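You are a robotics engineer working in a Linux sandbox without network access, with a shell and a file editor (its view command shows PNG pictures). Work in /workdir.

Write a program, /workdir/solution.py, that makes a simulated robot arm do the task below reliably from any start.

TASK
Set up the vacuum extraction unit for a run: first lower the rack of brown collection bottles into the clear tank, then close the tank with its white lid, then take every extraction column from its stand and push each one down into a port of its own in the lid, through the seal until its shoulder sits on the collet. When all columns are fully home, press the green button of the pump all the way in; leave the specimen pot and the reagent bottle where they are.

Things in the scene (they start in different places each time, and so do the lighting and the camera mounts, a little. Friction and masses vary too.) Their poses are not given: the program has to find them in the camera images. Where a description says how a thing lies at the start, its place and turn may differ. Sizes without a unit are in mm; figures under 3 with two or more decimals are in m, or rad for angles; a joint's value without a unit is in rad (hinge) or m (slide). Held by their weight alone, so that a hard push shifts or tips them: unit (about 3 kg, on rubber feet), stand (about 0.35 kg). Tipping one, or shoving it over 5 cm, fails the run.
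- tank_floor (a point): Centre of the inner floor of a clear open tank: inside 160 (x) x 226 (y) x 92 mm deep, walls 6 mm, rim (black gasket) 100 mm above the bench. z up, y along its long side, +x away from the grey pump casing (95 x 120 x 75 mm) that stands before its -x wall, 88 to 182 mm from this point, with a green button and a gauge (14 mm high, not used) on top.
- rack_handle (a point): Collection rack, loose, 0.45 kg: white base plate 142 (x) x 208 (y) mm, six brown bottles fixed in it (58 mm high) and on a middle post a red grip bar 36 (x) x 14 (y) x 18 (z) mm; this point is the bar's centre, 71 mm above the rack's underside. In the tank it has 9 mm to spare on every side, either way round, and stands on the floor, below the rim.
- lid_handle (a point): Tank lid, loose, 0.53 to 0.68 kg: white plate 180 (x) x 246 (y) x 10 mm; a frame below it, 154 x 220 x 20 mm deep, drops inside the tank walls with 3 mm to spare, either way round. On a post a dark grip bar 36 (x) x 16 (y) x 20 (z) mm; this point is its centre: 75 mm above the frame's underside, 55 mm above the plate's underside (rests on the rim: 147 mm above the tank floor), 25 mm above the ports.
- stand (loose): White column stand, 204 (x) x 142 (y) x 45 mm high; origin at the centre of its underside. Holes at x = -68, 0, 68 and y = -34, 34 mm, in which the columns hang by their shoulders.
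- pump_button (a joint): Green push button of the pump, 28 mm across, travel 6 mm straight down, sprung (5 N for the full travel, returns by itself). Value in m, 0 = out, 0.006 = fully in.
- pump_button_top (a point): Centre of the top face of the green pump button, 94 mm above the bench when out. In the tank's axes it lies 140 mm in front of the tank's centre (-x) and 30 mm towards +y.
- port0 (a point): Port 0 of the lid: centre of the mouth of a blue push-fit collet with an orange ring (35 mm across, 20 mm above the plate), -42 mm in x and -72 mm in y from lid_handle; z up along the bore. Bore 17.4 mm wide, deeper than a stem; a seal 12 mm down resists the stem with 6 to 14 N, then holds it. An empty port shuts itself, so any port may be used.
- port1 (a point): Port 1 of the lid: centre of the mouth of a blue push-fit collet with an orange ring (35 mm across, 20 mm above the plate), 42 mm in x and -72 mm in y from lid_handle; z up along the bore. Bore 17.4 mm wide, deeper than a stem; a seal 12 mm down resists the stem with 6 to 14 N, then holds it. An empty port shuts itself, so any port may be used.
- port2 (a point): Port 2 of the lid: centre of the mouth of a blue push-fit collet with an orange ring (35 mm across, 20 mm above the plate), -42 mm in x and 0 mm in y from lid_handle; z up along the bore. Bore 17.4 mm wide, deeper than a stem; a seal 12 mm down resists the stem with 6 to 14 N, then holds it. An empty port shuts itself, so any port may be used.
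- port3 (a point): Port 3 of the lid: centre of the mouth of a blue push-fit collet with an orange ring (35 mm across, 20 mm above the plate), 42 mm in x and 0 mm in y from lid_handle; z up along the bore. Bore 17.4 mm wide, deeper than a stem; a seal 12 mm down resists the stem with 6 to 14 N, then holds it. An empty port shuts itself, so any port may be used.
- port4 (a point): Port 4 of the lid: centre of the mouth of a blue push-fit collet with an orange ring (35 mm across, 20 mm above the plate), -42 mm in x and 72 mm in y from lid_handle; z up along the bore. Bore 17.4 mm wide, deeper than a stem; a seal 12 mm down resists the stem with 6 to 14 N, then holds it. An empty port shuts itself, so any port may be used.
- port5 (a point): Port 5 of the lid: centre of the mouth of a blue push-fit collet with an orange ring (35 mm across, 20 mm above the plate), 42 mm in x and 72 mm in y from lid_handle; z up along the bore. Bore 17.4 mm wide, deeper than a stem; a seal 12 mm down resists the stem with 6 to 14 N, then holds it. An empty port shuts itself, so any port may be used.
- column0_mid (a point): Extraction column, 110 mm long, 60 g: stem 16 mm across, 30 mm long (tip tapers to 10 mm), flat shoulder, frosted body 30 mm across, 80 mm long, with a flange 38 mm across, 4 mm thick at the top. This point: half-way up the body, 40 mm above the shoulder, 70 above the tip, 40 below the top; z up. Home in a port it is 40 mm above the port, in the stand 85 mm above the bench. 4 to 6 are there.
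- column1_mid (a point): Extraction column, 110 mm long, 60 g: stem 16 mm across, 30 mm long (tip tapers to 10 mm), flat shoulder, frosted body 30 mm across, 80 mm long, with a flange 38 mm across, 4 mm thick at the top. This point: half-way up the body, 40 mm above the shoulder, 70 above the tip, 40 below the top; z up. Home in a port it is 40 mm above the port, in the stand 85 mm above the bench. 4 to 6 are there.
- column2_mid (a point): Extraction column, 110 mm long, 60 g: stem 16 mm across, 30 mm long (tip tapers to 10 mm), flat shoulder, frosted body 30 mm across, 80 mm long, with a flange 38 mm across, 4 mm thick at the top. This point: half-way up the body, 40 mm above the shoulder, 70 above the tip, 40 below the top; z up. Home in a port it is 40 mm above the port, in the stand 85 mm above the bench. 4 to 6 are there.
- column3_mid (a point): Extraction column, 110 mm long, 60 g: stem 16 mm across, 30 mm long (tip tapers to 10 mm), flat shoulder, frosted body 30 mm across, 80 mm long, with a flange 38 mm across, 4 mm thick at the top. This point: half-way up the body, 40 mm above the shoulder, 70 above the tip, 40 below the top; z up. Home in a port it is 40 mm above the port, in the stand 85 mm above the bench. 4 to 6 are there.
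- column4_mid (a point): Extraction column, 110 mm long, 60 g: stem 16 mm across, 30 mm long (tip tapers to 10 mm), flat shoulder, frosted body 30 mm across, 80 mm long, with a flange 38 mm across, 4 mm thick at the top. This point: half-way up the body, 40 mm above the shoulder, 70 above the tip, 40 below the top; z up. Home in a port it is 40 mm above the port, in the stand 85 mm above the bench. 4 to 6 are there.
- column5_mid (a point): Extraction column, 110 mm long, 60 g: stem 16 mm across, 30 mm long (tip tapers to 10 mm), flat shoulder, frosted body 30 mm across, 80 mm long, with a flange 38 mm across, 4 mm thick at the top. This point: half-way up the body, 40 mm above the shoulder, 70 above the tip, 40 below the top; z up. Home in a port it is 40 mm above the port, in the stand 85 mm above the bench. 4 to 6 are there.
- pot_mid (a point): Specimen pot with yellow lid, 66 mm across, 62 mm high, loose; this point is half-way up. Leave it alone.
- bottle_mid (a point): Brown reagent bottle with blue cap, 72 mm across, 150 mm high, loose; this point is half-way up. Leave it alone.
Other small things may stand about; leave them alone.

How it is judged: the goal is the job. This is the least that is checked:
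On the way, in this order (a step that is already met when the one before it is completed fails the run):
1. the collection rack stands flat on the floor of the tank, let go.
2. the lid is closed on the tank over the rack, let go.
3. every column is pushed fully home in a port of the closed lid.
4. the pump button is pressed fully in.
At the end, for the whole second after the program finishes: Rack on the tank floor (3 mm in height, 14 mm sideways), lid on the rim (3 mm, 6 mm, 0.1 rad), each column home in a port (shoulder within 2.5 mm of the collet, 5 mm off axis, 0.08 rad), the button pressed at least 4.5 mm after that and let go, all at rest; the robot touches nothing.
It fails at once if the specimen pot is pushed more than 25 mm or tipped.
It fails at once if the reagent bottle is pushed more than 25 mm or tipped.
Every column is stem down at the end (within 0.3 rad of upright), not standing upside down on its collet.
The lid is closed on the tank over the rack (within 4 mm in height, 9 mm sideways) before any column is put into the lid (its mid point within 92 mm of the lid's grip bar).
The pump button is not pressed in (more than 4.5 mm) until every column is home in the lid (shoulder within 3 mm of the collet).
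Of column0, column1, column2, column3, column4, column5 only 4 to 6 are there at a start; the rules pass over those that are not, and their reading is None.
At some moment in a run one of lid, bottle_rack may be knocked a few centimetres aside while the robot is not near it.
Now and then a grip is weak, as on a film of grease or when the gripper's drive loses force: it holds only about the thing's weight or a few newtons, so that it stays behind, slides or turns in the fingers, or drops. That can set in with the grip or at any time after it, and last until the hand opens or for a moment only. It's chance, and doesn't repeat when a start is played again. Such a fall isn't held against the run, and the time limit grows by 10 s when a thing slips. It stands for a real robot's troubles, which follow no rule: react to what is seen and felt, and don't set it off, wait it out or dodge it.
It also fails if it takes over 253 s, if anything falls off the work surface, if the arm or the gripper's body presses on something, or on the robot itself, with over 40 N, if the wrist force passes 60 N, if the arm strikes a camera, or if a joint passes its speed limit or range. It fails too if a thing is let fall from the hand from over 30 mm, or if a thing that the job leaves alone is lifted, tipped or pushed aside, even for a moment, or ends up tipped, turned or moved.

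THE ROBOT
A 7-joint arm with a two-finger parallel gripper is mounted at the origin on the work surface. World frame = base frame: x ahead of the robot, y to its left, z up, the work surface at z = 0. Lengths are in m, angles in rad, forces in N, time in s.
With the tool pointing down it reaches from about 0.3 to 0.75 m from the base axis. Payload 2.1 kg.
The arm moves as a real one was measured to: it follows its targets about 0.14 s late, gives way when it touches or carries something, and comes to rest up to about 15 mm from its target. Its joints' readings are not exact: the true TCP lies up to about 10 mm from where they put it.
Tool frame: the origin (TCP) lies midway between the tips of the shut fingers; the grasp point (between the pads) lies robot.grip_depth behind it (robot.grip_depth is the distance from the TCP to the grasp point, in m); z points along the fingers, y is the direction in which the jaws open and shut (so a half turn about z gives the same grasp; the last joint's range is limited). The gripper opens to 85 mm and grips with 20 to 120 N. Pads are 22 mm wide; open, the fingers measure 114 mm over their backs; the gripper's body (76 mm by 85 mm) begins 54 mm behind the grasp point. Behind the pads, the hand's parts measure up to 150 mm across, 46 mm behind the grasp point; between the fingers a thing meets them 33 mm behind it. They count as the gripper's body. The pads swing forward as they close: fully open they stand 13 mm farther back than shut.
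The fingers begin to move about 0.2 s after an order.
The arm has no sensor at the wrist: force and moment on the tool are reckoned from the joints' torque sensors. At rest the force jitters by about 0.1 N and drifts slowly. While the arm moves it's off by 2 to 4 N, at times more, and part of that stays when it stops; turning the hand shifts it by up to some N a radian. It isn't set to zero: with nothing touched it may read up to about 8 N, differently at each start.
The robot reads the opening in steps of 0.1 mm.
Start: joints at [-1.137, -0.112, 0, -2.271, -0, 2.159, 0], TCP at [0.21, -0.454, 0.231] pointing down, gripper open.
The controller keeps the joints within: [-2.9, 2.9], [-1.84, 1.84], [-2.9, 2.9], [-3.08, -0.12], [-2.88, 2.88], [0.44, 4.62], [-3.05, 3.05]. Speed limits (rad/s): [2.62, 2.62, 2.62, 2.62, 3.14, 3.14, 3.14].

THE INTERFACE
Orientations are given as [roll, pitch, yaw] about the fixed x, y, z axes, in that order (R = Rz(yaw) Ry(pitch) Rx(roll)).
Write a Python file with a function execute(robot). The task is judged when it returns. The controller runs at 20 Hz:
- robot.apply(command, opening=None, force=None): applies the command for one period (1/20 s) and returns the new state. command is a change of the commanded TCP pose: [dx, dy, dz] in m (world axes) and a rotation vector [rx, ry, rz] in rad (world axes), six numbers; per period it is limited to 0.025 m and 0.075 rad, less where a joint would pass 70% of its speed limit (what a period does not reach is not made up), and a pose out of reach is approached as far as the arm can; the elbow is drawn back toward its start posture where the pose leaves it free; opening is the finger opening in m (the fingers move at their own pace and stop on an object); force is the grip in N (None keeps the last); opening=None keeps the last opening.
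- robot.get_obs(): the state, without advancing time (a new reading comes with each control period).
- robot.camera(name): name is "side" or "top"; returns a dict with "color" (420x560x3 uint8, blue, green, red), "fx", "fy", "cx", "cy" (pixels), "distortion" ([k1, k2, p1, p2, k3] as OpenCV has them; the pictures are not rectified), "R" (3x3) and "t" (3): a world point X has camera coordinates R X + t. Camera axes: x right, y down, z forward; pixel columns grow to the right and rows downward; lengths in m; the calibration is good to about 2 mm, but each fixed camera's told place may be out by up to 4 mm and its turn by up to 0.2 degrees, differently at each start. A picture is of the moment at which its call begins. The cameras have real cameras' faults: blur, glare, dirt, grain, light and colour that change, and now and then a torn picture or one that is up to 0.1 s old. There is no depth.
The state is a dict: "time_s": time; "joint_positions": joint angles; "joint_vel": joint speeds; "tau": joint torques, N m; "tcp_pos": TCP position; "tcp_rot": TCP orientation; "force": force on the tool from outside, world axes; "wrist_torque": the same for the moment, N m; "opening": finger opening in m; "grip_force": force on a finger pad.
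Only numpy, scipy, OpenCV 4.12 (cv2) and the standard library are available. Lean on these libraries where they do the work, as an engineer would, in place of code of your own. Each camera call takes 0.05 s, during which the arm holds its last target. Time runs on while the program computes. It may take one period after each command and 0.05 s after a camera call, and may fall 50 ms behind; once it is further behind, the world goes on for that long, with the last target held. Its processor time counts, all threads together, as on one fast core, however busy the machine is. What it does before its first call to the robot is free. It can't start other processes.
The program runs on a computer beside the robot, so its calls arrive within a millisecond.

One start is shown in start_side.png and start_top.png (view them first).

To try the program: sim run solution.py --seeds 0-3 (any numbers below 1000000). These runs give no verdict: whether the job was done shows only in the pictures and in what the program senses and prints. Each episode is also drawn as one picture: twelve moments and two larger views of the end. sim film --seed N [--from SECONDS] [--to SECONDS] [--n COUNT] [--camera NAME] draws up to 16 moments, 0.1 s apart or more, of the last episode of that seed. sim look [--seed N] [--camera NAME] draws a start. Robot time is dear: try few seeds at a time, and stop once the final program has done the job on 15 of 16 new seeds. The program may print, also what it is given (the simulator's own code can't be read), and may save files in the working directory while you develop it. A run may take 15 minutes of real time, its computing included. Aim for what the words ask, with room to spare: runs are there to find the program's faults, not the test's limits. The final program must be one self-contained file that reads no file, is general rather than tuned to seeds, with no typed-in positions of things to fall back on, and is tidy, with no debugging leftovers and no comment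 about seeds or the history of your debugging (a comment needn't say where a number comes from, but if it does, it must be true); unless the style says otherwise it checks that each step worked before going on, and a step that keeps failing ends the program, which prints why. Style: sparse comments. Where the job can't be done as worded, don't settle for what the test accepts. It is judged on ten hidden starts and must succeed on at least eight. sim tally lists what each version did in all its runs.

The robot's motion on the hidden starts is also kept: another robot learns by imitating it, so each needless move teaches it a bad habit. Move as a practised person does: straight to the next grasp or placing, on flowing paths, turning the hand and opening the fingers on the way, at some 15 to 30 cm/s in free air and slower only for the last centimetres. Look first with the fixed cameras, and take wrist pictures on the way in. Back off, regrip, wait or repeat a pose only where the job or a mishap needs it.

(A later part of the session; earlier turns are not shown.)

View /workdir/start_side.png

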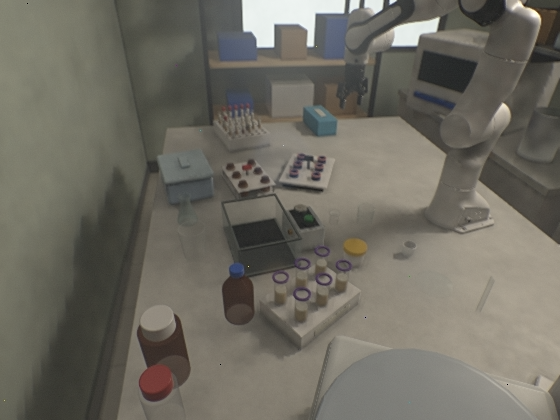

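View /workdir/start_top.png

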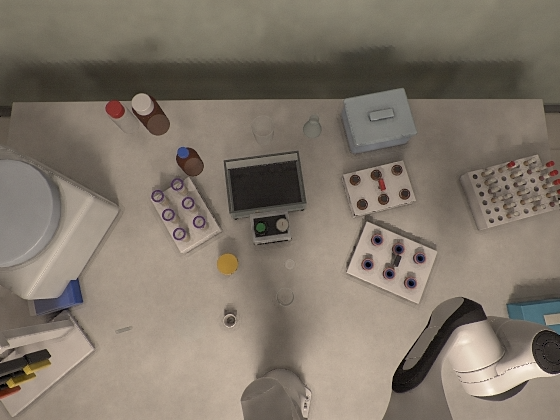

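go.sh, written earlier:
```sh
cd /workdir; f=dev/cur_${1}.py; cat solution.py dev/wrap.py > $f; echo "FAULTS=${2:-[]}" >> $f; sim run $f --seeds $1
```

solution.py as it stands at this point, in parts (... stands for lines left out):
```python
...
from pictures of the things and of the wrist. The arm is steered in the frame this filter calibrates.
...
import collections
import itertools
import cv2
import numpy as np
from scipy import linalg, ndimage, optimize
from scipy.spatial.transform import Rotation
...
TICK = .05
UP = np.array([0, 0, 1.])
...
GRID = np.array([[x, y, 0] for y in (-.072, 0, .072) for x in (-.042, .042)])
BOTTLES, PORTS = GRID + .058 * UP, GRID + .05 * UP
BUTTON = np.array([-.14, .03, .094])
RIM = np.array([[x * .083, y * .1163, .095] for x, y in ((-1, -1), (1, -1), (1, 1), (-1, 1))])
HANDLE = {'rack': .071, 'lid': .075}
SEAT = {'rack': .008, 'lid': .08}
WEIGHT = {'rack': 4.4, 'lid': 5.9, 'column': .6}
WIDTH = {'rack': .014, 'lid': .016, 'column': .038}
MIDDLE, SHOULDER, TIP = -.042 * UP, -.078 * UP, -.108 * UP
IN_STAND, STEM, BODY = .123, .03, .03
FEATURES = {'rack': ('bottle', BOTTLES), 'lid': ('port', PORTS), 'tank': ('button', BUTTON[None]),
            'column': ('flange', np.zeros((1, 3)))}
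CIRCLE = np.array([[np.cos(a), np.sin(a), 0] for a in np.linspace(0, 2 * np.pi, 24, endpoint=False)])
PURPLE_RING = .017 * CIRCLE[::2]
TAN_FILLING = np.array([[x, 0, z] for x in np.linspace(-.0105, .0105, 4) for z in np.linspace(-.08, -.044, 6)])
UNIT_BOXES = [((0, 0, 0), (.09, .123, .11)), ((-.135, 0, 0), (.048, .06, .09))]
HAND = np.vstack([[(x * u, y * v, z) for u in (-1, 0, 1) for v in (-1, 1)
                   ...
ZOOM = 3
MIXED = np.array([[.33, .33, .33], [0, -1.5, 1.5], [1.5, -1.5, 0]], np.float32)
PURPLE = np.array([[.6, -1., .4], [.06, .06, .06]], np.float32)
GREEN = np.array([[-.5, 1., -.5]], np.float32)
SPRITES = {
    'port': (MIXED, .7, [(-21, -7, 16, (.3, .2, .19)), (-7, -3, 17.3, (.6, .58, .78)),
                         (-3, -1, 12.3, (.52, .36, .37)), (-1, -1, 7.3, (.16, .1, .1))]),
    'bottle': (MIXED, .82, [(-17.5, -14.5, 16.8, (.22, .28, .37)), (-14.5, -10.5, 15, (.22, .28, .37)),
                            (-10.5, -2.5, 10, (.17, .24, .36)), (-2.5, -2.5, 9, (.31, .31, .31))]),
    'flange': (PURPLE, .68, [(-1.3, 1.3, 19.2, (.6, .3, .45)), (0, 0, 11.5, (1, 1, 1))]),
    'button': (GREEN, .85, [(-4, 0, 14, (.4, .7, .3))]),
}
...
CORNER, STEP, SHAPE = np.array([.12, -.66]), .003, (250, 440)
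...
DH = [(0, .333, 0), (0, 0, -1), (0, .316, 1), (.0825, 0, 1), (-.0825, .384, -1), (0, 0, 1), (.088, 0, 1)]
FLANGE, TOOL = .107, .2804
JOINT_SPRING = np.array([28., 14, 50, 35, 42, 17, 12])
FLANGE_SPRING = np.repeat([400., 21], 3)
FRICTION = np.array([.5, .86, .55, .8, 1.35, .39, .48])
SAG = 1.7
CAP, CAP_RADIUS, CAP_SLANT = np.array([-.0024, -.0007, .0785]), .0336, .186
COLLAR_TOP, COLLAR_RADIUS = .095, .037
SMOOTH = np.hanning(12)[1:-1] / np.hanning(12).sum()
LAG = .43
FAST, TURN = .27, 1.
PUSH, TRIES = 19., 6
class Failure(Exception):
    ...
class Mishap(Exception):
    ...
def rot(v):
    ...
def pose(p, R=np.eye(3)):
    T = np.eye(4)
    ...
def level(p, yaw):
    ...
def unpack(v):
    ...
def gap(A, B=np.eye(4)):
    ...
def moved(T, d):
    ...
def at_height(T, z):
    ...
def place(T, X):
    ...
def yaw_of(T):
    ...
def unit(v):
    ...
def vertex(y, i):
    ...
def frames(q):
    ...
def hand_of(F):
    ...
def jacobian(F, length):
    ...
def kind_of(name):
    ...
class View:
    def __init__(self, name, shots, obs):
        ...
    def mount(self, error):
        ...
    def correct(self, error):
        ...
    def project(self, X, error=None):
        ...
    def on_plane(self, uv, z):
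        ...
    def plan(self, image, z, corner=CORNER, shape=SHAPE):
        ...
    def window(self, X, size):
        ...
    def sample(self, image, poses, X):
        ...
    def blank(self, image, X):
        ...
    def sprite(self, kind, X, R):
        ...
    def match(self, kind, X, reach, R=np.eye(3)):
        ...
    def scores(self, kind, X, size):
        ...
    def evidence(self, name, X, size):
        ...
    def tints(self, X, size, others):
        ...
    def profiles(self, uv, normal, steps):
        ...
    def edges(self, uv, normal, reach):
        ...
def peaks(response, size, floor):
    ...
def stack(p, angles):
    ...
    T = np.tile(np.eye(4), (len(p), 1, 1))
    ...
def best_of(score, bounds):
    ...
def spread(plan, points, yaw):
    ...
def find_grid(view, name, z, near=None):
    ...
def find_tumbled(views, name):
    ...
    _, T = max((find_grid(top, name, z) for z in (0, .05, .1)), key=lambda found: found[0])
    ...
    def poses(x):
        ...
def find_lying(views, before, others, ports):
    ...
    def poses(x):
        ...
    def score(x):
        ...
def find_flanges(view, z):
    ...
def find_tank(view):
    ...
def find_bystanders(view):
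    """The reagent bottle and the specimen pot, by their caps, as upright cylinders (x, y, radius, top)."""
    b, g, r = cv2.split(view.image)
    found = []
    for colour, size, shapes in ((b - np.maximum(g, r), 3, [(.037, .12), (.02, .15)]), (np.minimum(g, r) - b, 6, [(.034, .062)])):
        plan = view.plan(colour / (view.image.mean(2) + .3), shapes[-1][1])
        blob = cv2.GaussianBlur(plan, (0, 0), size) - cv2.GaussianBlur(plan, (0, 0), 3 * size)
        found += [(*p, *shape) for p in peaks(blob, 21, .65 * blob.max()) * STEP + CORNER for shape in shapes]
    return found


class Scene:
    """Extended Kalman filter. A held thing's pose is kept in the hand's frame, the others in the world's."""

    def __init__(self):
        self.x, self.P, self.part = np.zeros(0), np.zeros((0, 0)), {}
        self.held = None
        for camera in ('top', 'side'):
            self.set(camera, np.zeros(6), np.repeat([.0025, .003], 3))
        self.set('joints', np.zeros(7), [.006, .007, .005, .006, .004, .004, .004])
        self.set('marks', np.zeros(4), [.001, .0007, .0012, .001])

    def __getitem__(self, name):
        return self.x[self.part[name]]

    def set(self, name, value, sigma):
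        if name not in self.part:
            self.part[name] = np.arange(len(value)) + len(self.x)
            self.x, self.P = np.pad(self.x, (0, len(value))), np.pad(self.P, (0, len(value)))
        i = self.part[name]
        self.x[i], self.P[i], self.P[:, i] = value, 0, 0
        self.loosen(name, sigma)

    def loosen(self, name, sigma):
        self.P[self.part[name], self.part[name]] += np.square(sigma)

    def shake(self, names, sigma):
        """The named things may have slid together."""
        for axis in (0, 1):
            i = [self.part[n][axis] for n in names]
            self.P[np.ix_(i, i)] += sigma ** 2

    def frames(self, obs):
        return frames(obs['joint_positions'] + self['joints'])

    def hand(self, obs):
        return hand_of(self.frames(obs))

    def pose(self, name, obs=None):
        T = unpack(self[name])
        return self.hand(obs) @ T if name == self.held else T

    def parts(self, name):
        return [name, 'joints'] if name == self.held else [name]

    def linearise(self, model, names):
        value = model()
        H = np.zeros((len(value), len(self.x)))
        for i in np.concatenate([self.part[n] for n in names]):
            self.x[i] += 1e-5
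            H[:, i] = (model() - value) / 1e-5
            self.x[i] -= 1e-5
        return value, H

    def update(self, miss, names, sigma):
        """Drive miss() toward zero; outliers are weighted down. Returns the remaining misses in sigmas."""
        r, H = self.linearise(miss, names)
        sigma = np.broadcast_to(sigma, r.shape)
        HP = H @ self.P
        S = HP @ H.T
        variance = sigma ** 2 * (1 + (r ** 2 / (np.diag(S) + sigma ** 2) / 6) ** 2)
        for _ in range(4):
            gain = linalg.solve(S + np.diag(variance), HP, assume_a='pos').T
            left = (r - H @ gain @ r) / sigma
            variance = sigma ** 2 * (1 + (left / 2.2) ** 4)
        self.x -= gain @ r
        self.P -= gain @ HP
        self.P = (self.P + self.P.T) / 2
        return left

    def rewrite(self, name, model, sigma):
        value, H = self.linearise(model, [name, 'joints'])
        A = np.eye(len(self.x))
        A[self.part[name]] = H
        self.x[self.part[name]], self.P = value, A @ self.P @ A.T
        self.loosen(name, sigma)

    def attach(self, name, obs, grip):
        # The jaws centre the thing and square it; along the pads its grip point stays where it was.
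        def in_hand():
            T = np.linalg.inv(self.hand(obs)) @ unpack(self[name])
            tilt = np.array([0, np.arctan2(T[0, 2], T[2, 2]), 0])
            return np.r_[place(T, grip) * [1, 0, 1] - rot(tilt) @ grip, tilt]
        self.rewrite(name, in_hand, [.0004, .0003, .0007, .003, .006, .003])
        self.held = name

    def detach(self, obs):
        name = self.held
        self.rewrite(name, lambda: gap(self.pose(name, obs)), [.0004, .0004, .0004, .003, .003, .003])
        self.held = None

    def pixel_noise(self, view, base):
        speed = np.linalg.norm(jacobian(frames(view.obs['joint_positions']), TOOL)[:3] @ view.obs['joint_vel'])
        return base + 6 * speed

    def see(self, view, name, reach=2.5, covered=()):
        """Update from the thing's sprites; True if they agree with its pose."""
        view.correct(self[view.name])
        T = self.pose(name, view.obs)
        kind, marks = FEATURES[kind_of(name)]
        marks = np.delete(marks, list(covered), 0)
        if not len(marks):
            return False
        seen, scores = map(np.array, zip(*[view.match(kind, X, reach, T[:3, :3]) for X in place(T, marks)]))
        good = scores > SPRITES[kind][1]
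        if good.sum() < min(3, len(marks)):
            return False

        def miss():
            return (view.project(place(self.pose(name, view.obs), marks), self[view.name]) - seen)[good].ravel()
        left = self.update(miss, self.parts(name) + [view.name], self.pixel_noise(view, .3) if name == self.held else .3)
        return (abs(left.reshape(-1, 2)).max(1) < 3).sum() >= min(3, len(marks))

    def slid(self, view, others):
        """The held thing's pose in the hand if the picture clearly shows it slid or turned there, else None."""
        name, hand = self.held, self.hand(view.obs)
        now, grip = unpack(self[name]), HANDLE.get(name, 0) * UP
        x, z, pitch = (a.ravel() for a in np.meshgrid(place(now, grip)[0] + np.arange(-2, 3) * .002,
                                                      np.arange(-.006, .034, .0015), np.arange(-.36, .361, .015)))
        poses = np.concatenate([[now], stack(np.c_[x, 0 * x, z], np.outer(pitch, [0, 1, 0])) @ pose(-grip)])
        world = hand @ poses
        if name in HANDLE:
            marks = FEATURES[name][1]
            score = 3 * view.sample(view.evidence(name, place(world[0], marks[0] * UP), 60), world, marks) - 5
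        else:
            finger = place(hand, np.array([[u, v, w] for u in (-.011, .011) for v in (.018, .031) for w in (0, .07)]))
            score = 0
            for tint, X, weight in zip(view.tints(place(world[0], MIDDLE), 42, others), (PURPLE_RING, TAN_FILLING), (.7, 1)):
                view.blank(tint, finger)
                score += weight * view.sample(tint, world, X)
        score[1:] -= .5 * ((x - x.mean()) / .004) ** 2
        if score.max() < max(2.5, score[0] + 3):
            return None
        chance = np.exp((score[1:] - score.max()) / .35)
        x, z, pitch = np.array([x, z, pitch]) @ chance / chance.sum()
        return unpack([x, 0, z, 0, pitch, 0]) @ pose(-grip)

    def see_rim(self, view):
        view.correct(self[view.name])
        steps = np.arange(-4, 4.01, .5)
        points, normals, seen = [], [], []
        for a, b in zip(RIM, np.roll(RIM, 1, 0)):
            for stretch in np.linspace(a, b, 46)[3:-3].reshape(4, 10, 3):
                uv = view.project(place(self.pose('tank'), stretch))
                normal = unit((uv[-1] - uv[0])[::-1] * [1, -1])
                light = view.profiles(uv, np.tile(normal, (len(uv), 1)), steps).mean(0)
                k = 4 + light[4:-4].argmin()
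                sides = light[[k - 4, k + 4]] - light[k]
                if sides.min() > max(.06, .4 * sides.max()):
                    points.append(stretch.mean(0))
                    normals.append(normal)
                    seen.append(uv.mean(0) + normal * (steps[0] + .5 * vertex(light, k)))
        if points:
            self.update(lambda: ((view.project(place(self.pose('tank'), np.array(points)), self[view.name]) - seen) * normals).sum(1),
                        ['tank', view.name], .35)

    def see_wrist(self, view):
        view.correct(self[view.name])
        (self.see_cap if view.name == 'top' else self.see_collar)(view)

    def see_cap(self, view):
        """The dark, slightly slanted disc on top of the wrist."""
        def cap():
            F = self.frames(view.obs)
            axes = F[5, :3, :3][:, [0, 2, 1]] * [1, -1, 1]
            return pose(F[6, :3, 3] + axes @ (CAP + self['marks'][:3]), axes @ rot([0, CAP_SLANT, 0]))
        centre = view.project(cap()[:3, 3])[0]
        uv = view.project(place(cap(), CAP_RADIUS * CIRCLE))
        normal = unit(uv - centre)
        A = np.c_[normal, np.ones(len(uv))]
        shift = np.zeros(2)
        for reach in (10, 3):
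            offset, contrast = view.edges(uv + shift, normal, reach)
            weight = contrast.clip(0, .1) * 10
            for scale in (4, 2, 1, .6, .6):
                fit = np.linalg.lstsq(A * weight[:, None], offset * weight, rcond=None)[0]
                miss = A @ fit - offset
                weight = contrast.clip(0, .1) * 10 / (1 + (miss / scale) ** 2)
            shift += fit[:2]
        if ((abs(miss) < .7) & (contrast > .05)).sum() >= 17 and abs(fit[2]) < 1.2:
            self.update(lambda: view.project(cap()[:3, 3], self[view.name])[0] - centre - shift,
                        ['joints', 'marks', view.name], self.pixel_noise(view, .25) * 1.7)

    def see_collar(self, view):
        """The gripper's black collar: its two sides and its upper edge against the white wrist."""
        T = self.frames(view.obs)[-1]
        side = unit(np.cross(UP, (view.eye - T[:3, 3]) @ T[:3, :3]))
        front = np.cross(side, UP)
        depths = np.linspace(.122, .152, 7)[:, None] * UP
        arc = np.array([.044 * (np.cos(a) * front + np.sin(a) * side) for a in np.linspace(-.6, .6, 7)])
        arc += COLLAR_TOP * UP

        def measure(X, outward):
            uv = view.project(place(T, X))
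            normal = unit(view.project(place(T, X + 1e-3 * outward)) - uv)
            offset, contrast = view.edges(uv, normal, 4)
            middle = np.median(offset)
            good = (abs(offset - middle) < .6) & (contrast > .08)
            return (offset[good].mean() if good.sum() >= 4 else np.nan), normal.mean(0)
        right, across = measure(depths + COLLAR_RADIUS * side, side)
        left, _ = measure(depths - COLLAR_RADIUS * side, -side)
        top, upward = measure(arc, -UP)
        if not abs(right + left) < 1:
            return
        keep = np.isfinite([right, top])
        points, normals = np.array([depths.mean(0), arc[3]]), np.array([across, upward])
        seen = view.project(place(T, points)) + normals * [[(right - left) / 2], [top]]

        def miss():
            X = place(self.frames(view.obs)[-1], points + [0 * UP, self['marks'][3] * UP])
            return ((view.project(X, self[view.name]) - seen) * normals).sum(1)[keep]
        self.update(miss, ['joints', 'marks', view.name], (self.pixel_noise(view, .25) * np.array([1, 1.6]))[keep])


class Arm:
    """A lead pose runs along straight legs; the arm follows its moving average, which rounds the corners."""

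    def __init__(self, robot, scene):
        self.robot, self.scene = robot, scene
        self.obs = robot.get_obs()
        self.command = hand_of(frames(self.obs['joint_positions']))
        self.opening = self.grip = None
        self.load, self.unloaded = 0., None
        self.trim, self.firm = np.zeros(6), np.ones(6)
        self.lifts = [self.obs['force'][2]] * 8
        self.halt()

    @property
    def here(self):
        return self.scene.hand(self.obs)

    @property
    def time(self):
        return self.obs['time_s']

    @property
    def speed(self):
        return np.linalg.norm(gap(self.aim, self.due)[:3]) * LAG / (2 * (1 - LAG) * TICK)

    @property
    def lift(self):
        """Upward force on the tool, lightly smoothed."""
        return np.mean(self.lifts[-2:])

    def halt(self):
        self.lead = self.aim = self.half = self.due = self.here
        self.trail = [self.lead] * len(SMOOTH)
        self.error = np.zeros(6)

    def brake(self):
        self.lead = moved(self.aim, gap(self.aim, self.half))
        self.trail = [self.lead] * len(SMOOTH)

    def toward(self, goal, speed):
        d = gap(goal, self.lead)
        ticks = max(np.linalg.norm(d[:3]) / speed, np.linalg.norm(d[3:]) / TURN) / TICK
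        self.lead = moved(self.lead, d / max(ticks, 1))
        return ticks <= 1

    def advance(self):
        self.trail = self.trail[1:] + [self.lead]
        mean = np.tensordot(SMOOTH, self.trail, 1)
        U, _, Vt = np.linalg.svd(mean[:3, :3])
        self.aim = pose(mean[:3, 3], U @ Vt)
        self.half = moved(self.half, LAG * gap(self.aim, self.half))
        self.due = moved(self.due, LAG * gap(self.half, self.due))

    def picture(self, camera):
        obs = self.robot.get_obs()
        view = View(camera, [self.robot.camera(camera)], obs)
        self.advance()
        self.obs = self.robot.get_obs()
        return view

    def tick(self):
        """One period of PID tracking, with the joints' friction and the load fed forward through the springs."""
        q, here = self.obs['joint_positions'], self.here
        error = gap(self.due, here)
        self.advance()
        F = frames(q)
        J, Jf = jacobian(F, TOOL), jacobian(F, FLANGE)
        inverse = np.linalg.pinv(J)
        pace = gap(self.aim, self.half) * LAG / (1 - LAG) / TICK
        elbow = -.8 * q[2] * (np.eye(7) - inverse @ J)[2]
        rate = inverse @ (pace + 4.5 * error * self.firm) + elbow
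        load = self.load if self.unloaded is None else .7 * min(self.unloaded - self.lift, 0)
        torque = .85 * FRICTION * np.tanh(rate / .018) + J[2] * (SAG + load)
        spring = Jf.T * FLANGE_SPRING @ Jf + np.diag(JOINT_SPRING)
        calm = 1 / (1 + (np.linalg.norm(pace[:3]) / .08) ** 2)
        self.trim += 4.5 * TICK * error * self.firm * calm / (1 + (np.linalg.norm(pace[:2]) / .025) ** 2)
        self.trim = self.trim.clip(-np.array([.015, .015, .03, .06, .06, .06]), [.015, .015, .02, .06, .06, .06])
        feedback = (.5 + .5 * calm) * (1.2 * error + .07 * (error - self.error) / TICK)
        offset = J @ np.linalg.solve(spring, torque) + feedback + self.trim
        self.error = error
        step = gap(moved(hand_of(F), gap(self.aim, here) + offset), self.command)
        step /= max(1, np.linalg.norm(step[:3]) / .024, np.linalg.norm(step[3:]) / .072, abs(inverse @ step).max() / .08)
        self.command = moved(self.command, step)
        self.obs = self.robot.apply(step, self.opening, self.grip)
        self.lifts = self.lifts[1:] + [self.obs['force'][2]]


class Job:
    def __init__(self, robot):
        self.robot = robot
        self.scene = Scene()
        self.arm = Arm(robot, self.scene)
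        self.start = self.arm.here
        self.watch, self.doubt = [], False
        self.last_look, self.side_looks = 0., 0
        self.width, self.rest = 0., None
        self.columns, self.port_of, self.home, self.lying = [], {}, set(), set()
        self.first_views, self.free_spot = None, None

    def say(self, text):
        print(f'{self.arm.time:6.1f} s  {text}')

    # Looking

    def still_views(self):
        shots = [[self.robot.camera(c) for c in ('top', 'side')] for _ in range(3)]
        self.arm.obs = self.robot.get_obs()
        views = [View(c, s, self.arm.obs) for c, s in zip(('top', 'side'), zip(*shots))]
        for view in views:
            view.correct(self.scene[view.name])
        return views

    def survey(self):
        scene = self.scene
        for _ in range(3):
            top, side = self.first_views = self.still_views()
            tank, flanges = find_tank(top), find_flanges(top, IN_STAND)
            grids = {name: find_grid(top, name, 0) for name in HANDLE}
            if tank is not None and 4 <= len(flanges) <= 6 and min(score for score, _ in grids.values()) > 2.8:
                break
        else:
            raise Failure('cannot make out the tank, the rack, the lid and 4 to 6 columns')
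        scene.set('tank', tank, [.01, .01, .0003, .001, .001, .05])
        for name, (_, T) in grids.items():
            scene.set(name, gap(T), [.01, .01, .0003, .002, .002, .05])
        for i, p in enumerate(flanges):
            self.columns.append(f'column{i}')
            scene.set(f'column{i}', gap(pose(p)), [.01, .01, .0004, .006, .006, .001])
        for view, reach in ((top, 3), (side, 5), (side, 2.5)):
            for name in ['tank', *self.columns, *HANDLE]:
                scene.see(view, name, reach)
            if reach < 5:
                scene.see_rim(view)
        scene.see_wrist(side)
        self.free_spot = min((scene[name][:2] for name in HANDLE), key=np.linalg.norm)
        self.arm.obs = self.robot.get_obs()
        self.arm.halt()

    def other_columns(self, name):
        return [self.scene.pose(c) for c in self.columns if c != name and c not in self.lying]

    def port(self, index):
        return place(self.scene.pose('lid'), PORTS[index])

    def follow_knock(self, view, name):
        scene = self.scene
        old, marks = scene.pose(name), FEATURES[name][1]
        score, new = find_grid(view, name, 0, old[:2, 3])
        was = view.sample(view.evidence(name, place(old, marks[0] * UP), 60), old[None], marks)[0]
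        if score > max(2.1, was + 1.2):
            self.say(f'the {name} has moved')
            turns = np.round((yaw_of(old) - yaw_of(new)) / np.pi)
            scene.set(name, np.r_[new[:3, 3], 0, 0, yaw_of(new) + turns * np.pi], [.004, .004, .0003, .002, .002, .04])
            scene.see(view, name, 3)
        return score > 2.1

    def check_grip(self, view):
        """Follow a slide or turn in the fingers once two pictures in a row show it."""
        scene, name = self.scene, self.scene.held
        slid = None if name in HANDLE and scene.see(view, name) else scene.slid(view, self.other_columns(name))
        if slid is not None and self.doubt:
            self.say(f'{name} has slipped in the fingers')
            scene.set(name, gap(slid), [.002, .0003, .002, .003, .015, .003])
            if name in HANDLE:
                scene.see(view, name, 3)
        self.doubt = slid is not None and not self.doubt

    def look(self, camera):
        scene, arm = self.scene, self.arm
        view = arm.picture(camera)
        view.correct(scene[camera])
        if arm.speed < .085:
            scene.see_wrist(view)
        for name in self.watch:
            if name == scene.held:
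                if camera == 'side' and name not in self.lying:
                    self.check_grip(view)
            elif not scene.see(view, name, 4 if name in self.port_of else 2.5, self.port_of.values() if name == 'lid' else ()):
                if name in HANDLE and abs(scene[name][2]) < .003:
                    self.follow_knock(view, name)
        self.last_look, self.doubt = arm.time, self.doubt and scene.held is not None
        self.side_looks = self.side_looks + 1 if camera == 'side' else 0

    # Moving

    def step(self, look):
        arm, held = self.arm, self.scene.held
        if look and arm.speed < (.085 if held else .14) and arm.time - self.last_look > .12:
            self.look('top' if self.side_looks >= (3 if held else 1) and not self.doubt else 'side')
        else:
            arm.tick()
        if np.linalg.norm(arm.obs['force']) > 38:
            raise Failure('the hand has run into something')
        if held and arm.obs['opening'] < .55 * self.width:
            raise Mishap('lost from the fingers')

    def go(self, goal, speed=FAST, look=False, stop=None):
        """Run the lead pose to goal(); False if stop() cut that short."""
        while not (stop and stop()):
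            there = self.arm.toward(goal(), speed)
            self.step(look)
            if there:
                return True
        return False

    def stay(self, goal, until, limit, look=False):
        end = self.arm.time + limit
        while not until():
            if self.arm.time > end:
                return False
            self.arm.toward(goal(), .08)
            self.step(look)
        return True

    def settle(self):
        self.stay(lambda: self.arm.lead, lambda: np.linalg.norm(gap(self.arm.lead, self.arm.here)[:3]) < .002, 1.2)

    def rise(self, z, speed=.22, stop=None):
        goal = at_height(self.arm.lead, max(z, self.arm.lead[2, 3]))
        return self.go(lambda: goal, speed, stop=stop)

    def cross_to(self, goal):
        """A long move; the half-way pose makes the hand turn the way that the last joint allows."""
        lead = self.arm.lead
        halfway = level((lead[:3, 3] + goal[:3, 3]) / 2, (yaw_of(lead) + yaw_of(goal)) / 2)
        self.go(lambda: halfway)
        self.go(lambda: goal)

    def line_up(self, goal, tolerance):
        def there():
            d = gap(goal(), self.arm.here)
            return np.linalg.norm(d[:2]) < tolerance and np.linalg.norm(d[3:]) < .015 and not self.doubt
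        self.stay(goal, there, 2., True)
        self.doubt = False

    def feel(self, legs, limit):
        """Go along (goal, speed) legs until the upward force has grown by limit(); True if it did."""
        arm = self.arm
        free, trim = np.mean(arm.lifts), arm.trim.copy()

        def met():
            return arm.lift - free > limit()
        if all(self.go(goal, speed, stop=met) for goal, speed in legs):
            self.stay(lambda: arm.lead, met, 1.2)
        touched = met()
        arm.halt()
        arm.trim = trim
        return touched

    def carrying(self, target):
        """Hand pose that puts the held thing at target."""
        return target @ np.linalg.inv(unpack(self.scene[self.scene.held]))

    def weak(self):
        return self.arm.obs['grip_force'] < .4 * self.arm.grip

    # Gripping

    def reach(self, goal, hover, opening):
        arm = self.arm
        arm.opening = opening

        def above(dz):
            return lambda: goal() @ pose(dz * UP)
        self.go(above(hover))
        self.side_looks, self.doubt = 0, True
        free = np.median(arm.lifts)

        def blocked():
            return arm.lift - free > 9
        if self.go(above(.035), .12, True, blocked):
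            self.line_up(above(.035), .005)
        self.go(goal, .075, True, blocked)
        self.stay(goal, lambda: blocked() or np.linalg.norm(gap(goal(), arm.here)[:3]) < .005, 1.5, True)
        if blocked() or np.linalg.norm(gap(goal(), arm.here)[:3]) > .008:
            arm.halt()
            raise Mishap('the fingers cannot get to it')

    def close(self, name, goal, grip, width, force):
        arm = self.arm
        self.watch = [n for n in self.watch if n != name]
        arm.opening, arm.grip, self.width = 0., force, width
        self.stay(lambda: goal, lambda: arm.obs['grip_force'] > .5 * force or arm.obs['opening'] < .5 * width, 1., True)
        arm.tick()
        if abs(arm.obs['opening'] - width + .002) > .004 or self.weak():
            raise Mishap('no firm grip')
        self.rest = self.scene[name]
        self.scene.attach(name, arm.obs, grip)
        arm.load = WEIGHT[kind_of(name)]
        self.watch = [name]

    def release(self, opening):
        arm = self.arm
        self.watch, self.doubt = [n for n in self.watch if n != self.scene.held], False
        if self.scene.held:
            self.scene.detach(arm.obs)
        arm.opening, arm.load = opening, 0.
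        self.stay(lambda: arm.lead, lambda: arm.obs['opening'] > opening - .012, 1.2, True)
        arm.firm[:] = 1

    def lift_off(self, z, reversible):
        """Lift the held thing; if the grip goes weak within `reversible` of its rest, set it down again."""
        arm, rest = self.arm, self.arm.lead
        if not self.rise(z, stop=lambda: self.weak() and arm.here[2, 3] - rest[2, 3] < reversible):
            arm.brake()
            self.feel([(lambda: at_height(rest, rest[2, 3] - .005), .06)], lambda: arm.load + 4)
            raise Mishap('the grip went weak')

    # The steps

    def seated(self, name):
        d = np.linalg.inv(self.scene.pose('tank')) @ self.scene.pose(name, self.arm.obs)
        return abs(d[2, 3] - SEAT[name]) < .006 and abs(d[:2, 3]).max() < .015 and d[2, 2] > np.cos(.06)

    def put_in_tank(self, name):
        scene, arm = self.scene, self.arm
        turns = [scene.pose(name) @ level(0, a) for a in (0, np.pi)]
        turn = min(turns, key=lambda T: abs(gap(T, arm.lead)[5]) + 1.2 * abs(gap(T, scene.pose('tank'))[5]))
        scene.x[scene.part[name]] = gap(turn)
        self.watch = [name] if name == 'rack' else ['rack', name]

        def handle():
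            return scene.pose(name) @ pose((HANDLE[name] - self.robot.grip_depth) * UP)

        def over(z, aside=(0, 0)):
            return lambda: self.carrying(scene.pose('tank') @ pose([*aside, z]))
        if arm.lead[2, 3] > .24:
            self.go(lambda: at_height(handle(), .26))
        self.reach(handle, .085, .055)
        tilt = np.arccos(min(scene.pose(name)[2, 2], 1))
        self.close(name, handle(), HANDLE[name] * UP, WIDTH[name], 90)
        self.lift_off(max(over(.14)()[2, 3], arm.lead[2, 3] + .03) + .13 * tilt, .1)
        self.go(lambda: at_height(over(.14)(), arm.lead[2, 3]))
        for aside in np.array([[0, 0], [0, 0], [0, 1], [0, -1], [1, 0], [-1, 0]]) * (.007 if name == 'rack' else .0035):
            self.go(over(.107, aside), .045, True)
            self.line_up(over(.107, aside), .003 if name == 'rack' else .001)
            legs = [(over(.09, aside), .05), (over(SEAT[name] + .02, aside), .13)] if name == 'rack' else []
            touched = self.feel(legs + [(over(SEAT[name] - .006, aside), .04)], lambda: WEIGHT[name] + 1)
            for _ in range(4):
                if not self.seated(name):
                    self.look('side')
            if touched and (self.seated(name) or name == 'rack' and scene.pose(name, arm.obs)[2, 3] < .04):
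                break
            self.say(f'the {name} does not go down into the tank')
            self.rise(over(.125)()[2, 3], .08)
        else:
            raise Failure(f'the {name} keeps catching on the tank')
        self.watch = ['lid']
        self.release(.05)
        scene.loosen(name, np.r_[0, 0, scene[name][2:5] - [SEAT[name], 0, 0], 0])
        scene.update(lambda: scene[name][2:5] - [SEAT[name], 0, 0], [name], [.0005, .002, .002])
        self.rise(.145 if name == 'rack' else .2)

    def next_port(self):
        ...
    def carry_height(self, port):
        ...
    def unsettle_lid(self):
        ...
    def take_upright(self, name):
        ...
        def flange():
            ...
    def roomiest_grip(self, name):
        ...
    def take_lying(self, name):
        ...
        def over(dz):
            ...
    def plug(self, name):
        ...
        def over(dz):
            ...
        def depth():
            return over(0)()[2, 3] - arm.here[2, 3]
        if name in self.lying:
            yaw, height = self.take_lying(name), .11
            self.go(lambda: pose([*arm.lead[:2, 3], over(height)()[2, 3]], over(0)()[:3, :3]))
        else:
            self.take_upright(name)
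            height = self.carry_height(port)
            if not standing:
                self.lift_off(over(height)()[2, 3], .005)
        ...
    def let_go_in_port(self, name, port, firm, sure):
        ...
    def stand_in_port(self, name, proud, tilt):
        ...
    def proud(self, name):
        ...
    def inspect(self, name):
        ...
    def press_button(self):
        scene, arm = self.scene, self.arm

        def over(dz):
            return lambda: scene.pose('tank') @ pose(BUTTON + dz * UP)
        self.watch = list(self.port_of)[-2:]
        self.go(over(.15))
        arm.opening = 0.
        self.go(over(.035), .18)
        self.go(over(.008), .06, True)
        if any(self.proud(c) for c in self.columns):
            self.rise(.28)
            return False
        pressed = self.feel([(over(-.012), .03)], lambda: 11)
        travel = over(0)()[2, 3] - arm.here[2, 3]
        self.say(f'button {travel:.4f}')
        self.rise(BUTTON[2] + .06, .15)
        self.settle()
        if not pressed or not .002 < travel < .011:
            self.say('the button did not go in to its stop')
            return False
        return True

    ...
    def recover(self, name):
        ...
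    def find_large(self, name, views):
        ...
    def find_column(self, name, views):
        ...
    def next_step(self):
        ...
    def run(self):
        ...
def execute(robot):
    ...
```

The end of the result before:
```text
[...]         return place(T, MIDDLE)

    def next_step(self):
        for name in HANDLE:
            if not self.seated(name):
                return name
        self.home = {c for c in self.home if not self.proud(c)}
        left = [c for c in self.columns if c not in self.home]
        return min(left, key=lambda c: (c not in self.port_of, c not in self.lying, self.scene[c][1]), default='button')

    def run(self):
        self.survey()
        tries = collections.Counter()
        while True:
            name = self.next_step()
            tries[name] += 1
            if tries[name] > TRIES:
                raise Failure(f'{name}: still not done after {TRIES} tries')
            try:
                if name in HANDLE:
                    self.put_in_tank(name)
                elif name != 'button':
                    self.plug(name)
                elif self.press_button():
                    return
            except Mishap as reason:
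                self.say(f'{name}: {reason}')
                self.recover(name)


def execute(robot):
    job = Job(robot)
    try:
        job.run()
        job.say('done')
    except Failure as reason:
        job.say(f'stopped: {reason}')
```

```bash
cd /workdir; python3 - <<'E'
s=open('solution.py').read()
def rep(a,b):
    global s
    assert s.count(a)==1,(s.count(a),a)
    s=s.replace(a,b)
def between(a,b,new):
    global s
    i=s.index(a);j=s.index(b,i) if b else len(s);s=s[:i]+new+s[j:]
between("    def lift_off","    # The steps",'''    def lift_off(self, z):
        """Lift the held thing; if the grip goes weak on the way, set it down again."""
        arm, rest = self.arm, self.arm.lead
        if self.rise(z, stop=self.weak):
            return
        arm.brake()
        self.feel([(lambda: at_height(rest, rest[2, 3] - .005), .06)], lambda: arm.load + 4)
        if self.scene.held in HANDLE or arm.here[2, 3] - rest[2, 3] < STEM - .006:
            raise Mishap('the grip went weak')
        self.rise(z)

''')
rep(" + .13 * tilt, .1)"," + .13 * tilt)")
rep("self.lift_off(over(height)()[2, 3], .005)","self.lift_off(over(height)()[2, 3])")
rep("""        if arm.lead[2, 3] > .24:
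            self.go(lambda: at_height(handle(), .26))
""","")
rep("""        self.go(above(hover))
""","""        if arm.lead[2, 3] > .27 > above(hover)()[2, 3]:
            self.go(lambda: at_height(above(hover)(), .27))
        self.go(above(hover))
""")
rep("        self.say(f'button {travel:.4f}')\n","        self.say(f'button {travel:.4f} proud {np.array([(place(scene.pose(c), SHOULDER) - self.port(p))[2] for c, p in self.port_of.items()])}')\n")
open('solution.py','w').write(s)
E
bash dev/go.sh 12 "[dict(kind='open',name='column',when='n==1 and d<.16',to=.05,dur=.3),dict(kind='open',name='rack',when='far>.03',to=.04,dur=.3)]" > data/o1.txt &
bash dev/go.sh 13 "[dict(kind='open',name='lid',when='d<.22',to=.04,dur=.3),dict(kind='open',name='column',when='n==0 and p[2]>.22',to=.05,dur=.3)]" > data/o2.txt &
bash dev/go.sh 14 "[dict(kind='open',name='rack',when='d<.19',to=.04,dur=.3),dict(kind='open',name='column',when='n==2 and far>.05',to=.05,dur=.3)]" > data/o3.txt & wait; cat data/o[123].txt; sim tally | tail -4
```

```text
seed 12: ran (109.67 s, 4.12 s of it while the program computed)
  peaks (forces smoothed over 0.04 s; joint_speed as a share of its limit): {'wrist_N': 25.89, 'joint_speed': 0.45}
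  printed:
       4.1 s  rack: lost from the fingers
       7.6 s  rack: lost from the fingers
       INJECT 11.7 {'kind': 'open', 'name': 'rack', 'when': 'far>.03', 'to': 0.04, 'dur': 0.3, 't0': 11.7167} [ 0.4397 -0.201   0.1943]
      12.5 s  rack: lost from the fingers
      13.0 s  standing back to look for rack
      16.4 s  tumbled 6.2 [ 0.481 -0.081  0.056  0.517 -0.15  -0.339]
      17.1 s  tumbled 8.1 [ 0.459 -0.141  0.017  0.516 -0.115 -0.376]
      17.8 s  tumbled 8.1 [ 0.459 -0.14   0.018  0.514 -0.113 -0.378]
      27.8 s  the lid has moved
      44.5 s  column2 depth 0.0308 True [-0.0018 -0.0003  0.0008 -0.0035  0.0075  0.0002]
       INJECT 50.3 {'kind': 'open', 'name': 'column', 'when': 'n==1 and d<.16', 'to': 0.05, 'dur': 0.3, 't0': 50.2917} [0.4897 0.1912 0.2655]
      51.0 s  column4: lost from the fingers
      51.6 s  standing back to look for column4
      54.7 s  lying 6.7 [ 0.3859 -0.078   0.0216] [0.729 0.685 0.012]
      55.3 s  lying 6.2 [ 0.3864 -0.0787  0.0217] [0.751 0.659 0.042]
      55.5 s  room 0.0269 [ 0.     0.    -0.042] [0.   0.   0.72]
      74.9 s  column4 depth 0.0252 True [-0.0013  0.0007 -0.0048  0.0092  0.0055 -0.0011]
      86.9 s  column5 depth 0.0310 True [-0.0018 -0.0008  0.001  -0.0044  0.0068 -0.0006]
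      95.1 s  column1 depth 0.0309 True [-0.0022 -0.0001  0.0009  0.001   0.0084  0.0006]
      98.4 s  column5 depth 0.0244 True [-0.0025 -0.0008 -0.0056 -0.0004  0.0072  0.0007]
      99.7 s  column5: it is not in the port
     100.1 s  standing back to look for column5
     103.4 s  lying 0.6 [0.6085 0.0008 0.1522] [0.178 0.98  0.087]
     103.9 s  lying 0.3 [0.6113 0.003  0.1584] [0.141 0.986 0.088]
     104.4 s  lying 0.6 [0.6086 0.0007 0.1522] [0.175 0.981 0.084]
     104.9 s  lying 0.6 [0.6087 0.0007 0.1524] [0.171 0.982 0.08 ]
     105.4 s  lying 0.6 [0.6086 0.0007 0.1514] [0.174 0.981 0.081]
     105.8 s  lying 0.6 [0.6088 0.0008 0.1517] [0.173 0.981 0.083]
     106.3 s  lying 0.6 [0.6086 0.0008 0.1518] [0.173 0.981 0.084]
     106.8 s  lying 0.6 [0.6087 0.0007 0.1515] [0.173 0.982 0.079]
     107.3 s  lying 0.6 [0.6086 0.0008 0.1523] [0.175 0.981 0.084]
     107.8 s  lying 0.5 [0.6086 0.0007 0.1523] [0.176 0.981 0.08 ]
     107.8 s  stopped: cannot find column5 at rest
    joints [ 0.0066  0.0068  0.006  -0.0048 -0.002  -0.0023  0.0001] marks [-0.0003 -0.0006 -0.0025  0.0018]
    key -0.01874
seed 12 drawn, picture: /workdir/pics/film_31_12.png
1 run
seed 13: ran (50.63 s, 1.48 s of it while the program computed)
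  peaks (forces smoothed over 0.04 s; joint_speed as a share of its limit): {'wrist_N': 13.0, 'joint_speed': 0.33}
  printed:
       INJECT 13.9 {'kind': 'open', 'name': 'lid', 'when': 'd<.22', 'to': 0.04, 'dur': 0.3, 't0': 13.9083} [ 0.4704 -0.2237  0.1988]
      14.7 s  lid: lost from the fingers
      15.3 s  standing back to look for lid
      18.7 s  tumbled 4.0 [ 0.649 -0.095  0.016 -0.009  0.003 -0.138]
      19.4 s  tumbled 4.0 [ 0.649 -0.095  0.016 -0.01   0.002 -0.137]
      20.1 s  tumbled 4.0 [ 0.649 -0.096  0.016 -0.01   0.003 -0.136]
      28.9 s  the lid does not go down into the tank
      32.5 s  the lid does not go down into the tank
      35.9 s  the lid does not go down into the tank
      39.5 s  the lid does not go down into the tank
      43.1 s  the lid does not go down into the tank
      48.6 s  the lid does not go down into the tank
      49.2 s  stopped: the lid keeps catching on the tank
    joints [ 0.0056  0.0098  0.0047 -0.0067 -0.0018 -0.0001  0.0021] marks [-0.0004  0.0001 -0.0008  0.001 ]
    key 0.00019
seed 13 drawn, picture: /workdir/pics/film_30_13.png
1 run
seed 14: ran (18.51 s, 4.06 s of it while the program computed)
  peaks (forces smoothed over 0.04 s; joint_speed as a share of its limit): {'wrist_N': 6.12, 'joint_speed': 0.36}
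  printed:
       INJECT 5.8 {'kind': 'open', 'name': 'rack', 'when': 'd<.19', 'to': 0.04, 'dur': 0.3, 't0': 5.7833} [ 0.5621 -0.0728  0.195 ]
       6.5 s  rack: lost from the fingers
       7.0 s  standing back to look for rack
      10.7 s  tumbled 2.5 [ 0.615 -0.18   0.066 -0.001  0.    -0.949]
      11.4 s  tumbled 2.6 [ 0.615 -0.18   0.065 -0.001 -0.    -0.951]
      12.1 s  tumbled 2.5 [ 0.619 -0.182  0.043  0.005 -0.002 -0.937]
      12.7 s  tumbled 2.5 [ 0.615 -0.18   0.066 -0.001  0.    -0.949]
      13.4 s  tumbled 2.6 [ 0.615 -0.18   0.065 -0.002  0.001 -0.951]
      14.1 s  tumbled 2.6 [ 0.615 -0.18   0.065 -0.001  0.001 -0.951]
      14.7 s  tumbled 2.6 [ 0.615 -0.18   0.066 -0.001 -0.001 -0.95 ]
      15.4 s  tumbled 2.5 [ 0.615 -0.18   0.066 -0.001  0.001 -0.951]
      16.1 s  tumbled 2.5 [ 0.619 -0.182  0.045 -0.     0.    -0.938]
      16.7 s  tumbled 2.6 [ 0.615 -0.18   0.067 -0.001 -0.001 -0.952]
      16.7 s  stopped: cannot find rack at rest
    joints [ 0.008   0.0097  0.005  -0.0055 -0.0007 -0.0001  0.    ] marks [-0.0002  0.0001 -0.0002  0.0004]
    key -0.02646
seed 14 drawn, picture: /workdir/pics/film_29_14.png
1 run
version 9, dev/cur_14.py: 1 runs, on seeds 14; peak wrist force 6 N, highest fall 24 mm, largest shift of a thing to be left alone 0 mm
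version 10, dev/cur_13.py: 1 runs, on seeds 13; peak wrist force 13 N, highest fall 34 mm, largest shift of a thing to be left alone 0 mm
version 11, dev/cur_12.py: 1 runs, on seeds 12; peak wrist force 26 N, highest fall 88 mm, largest shift of a thing to be left alone 0 mm
The program as it stands hasn't run.
```

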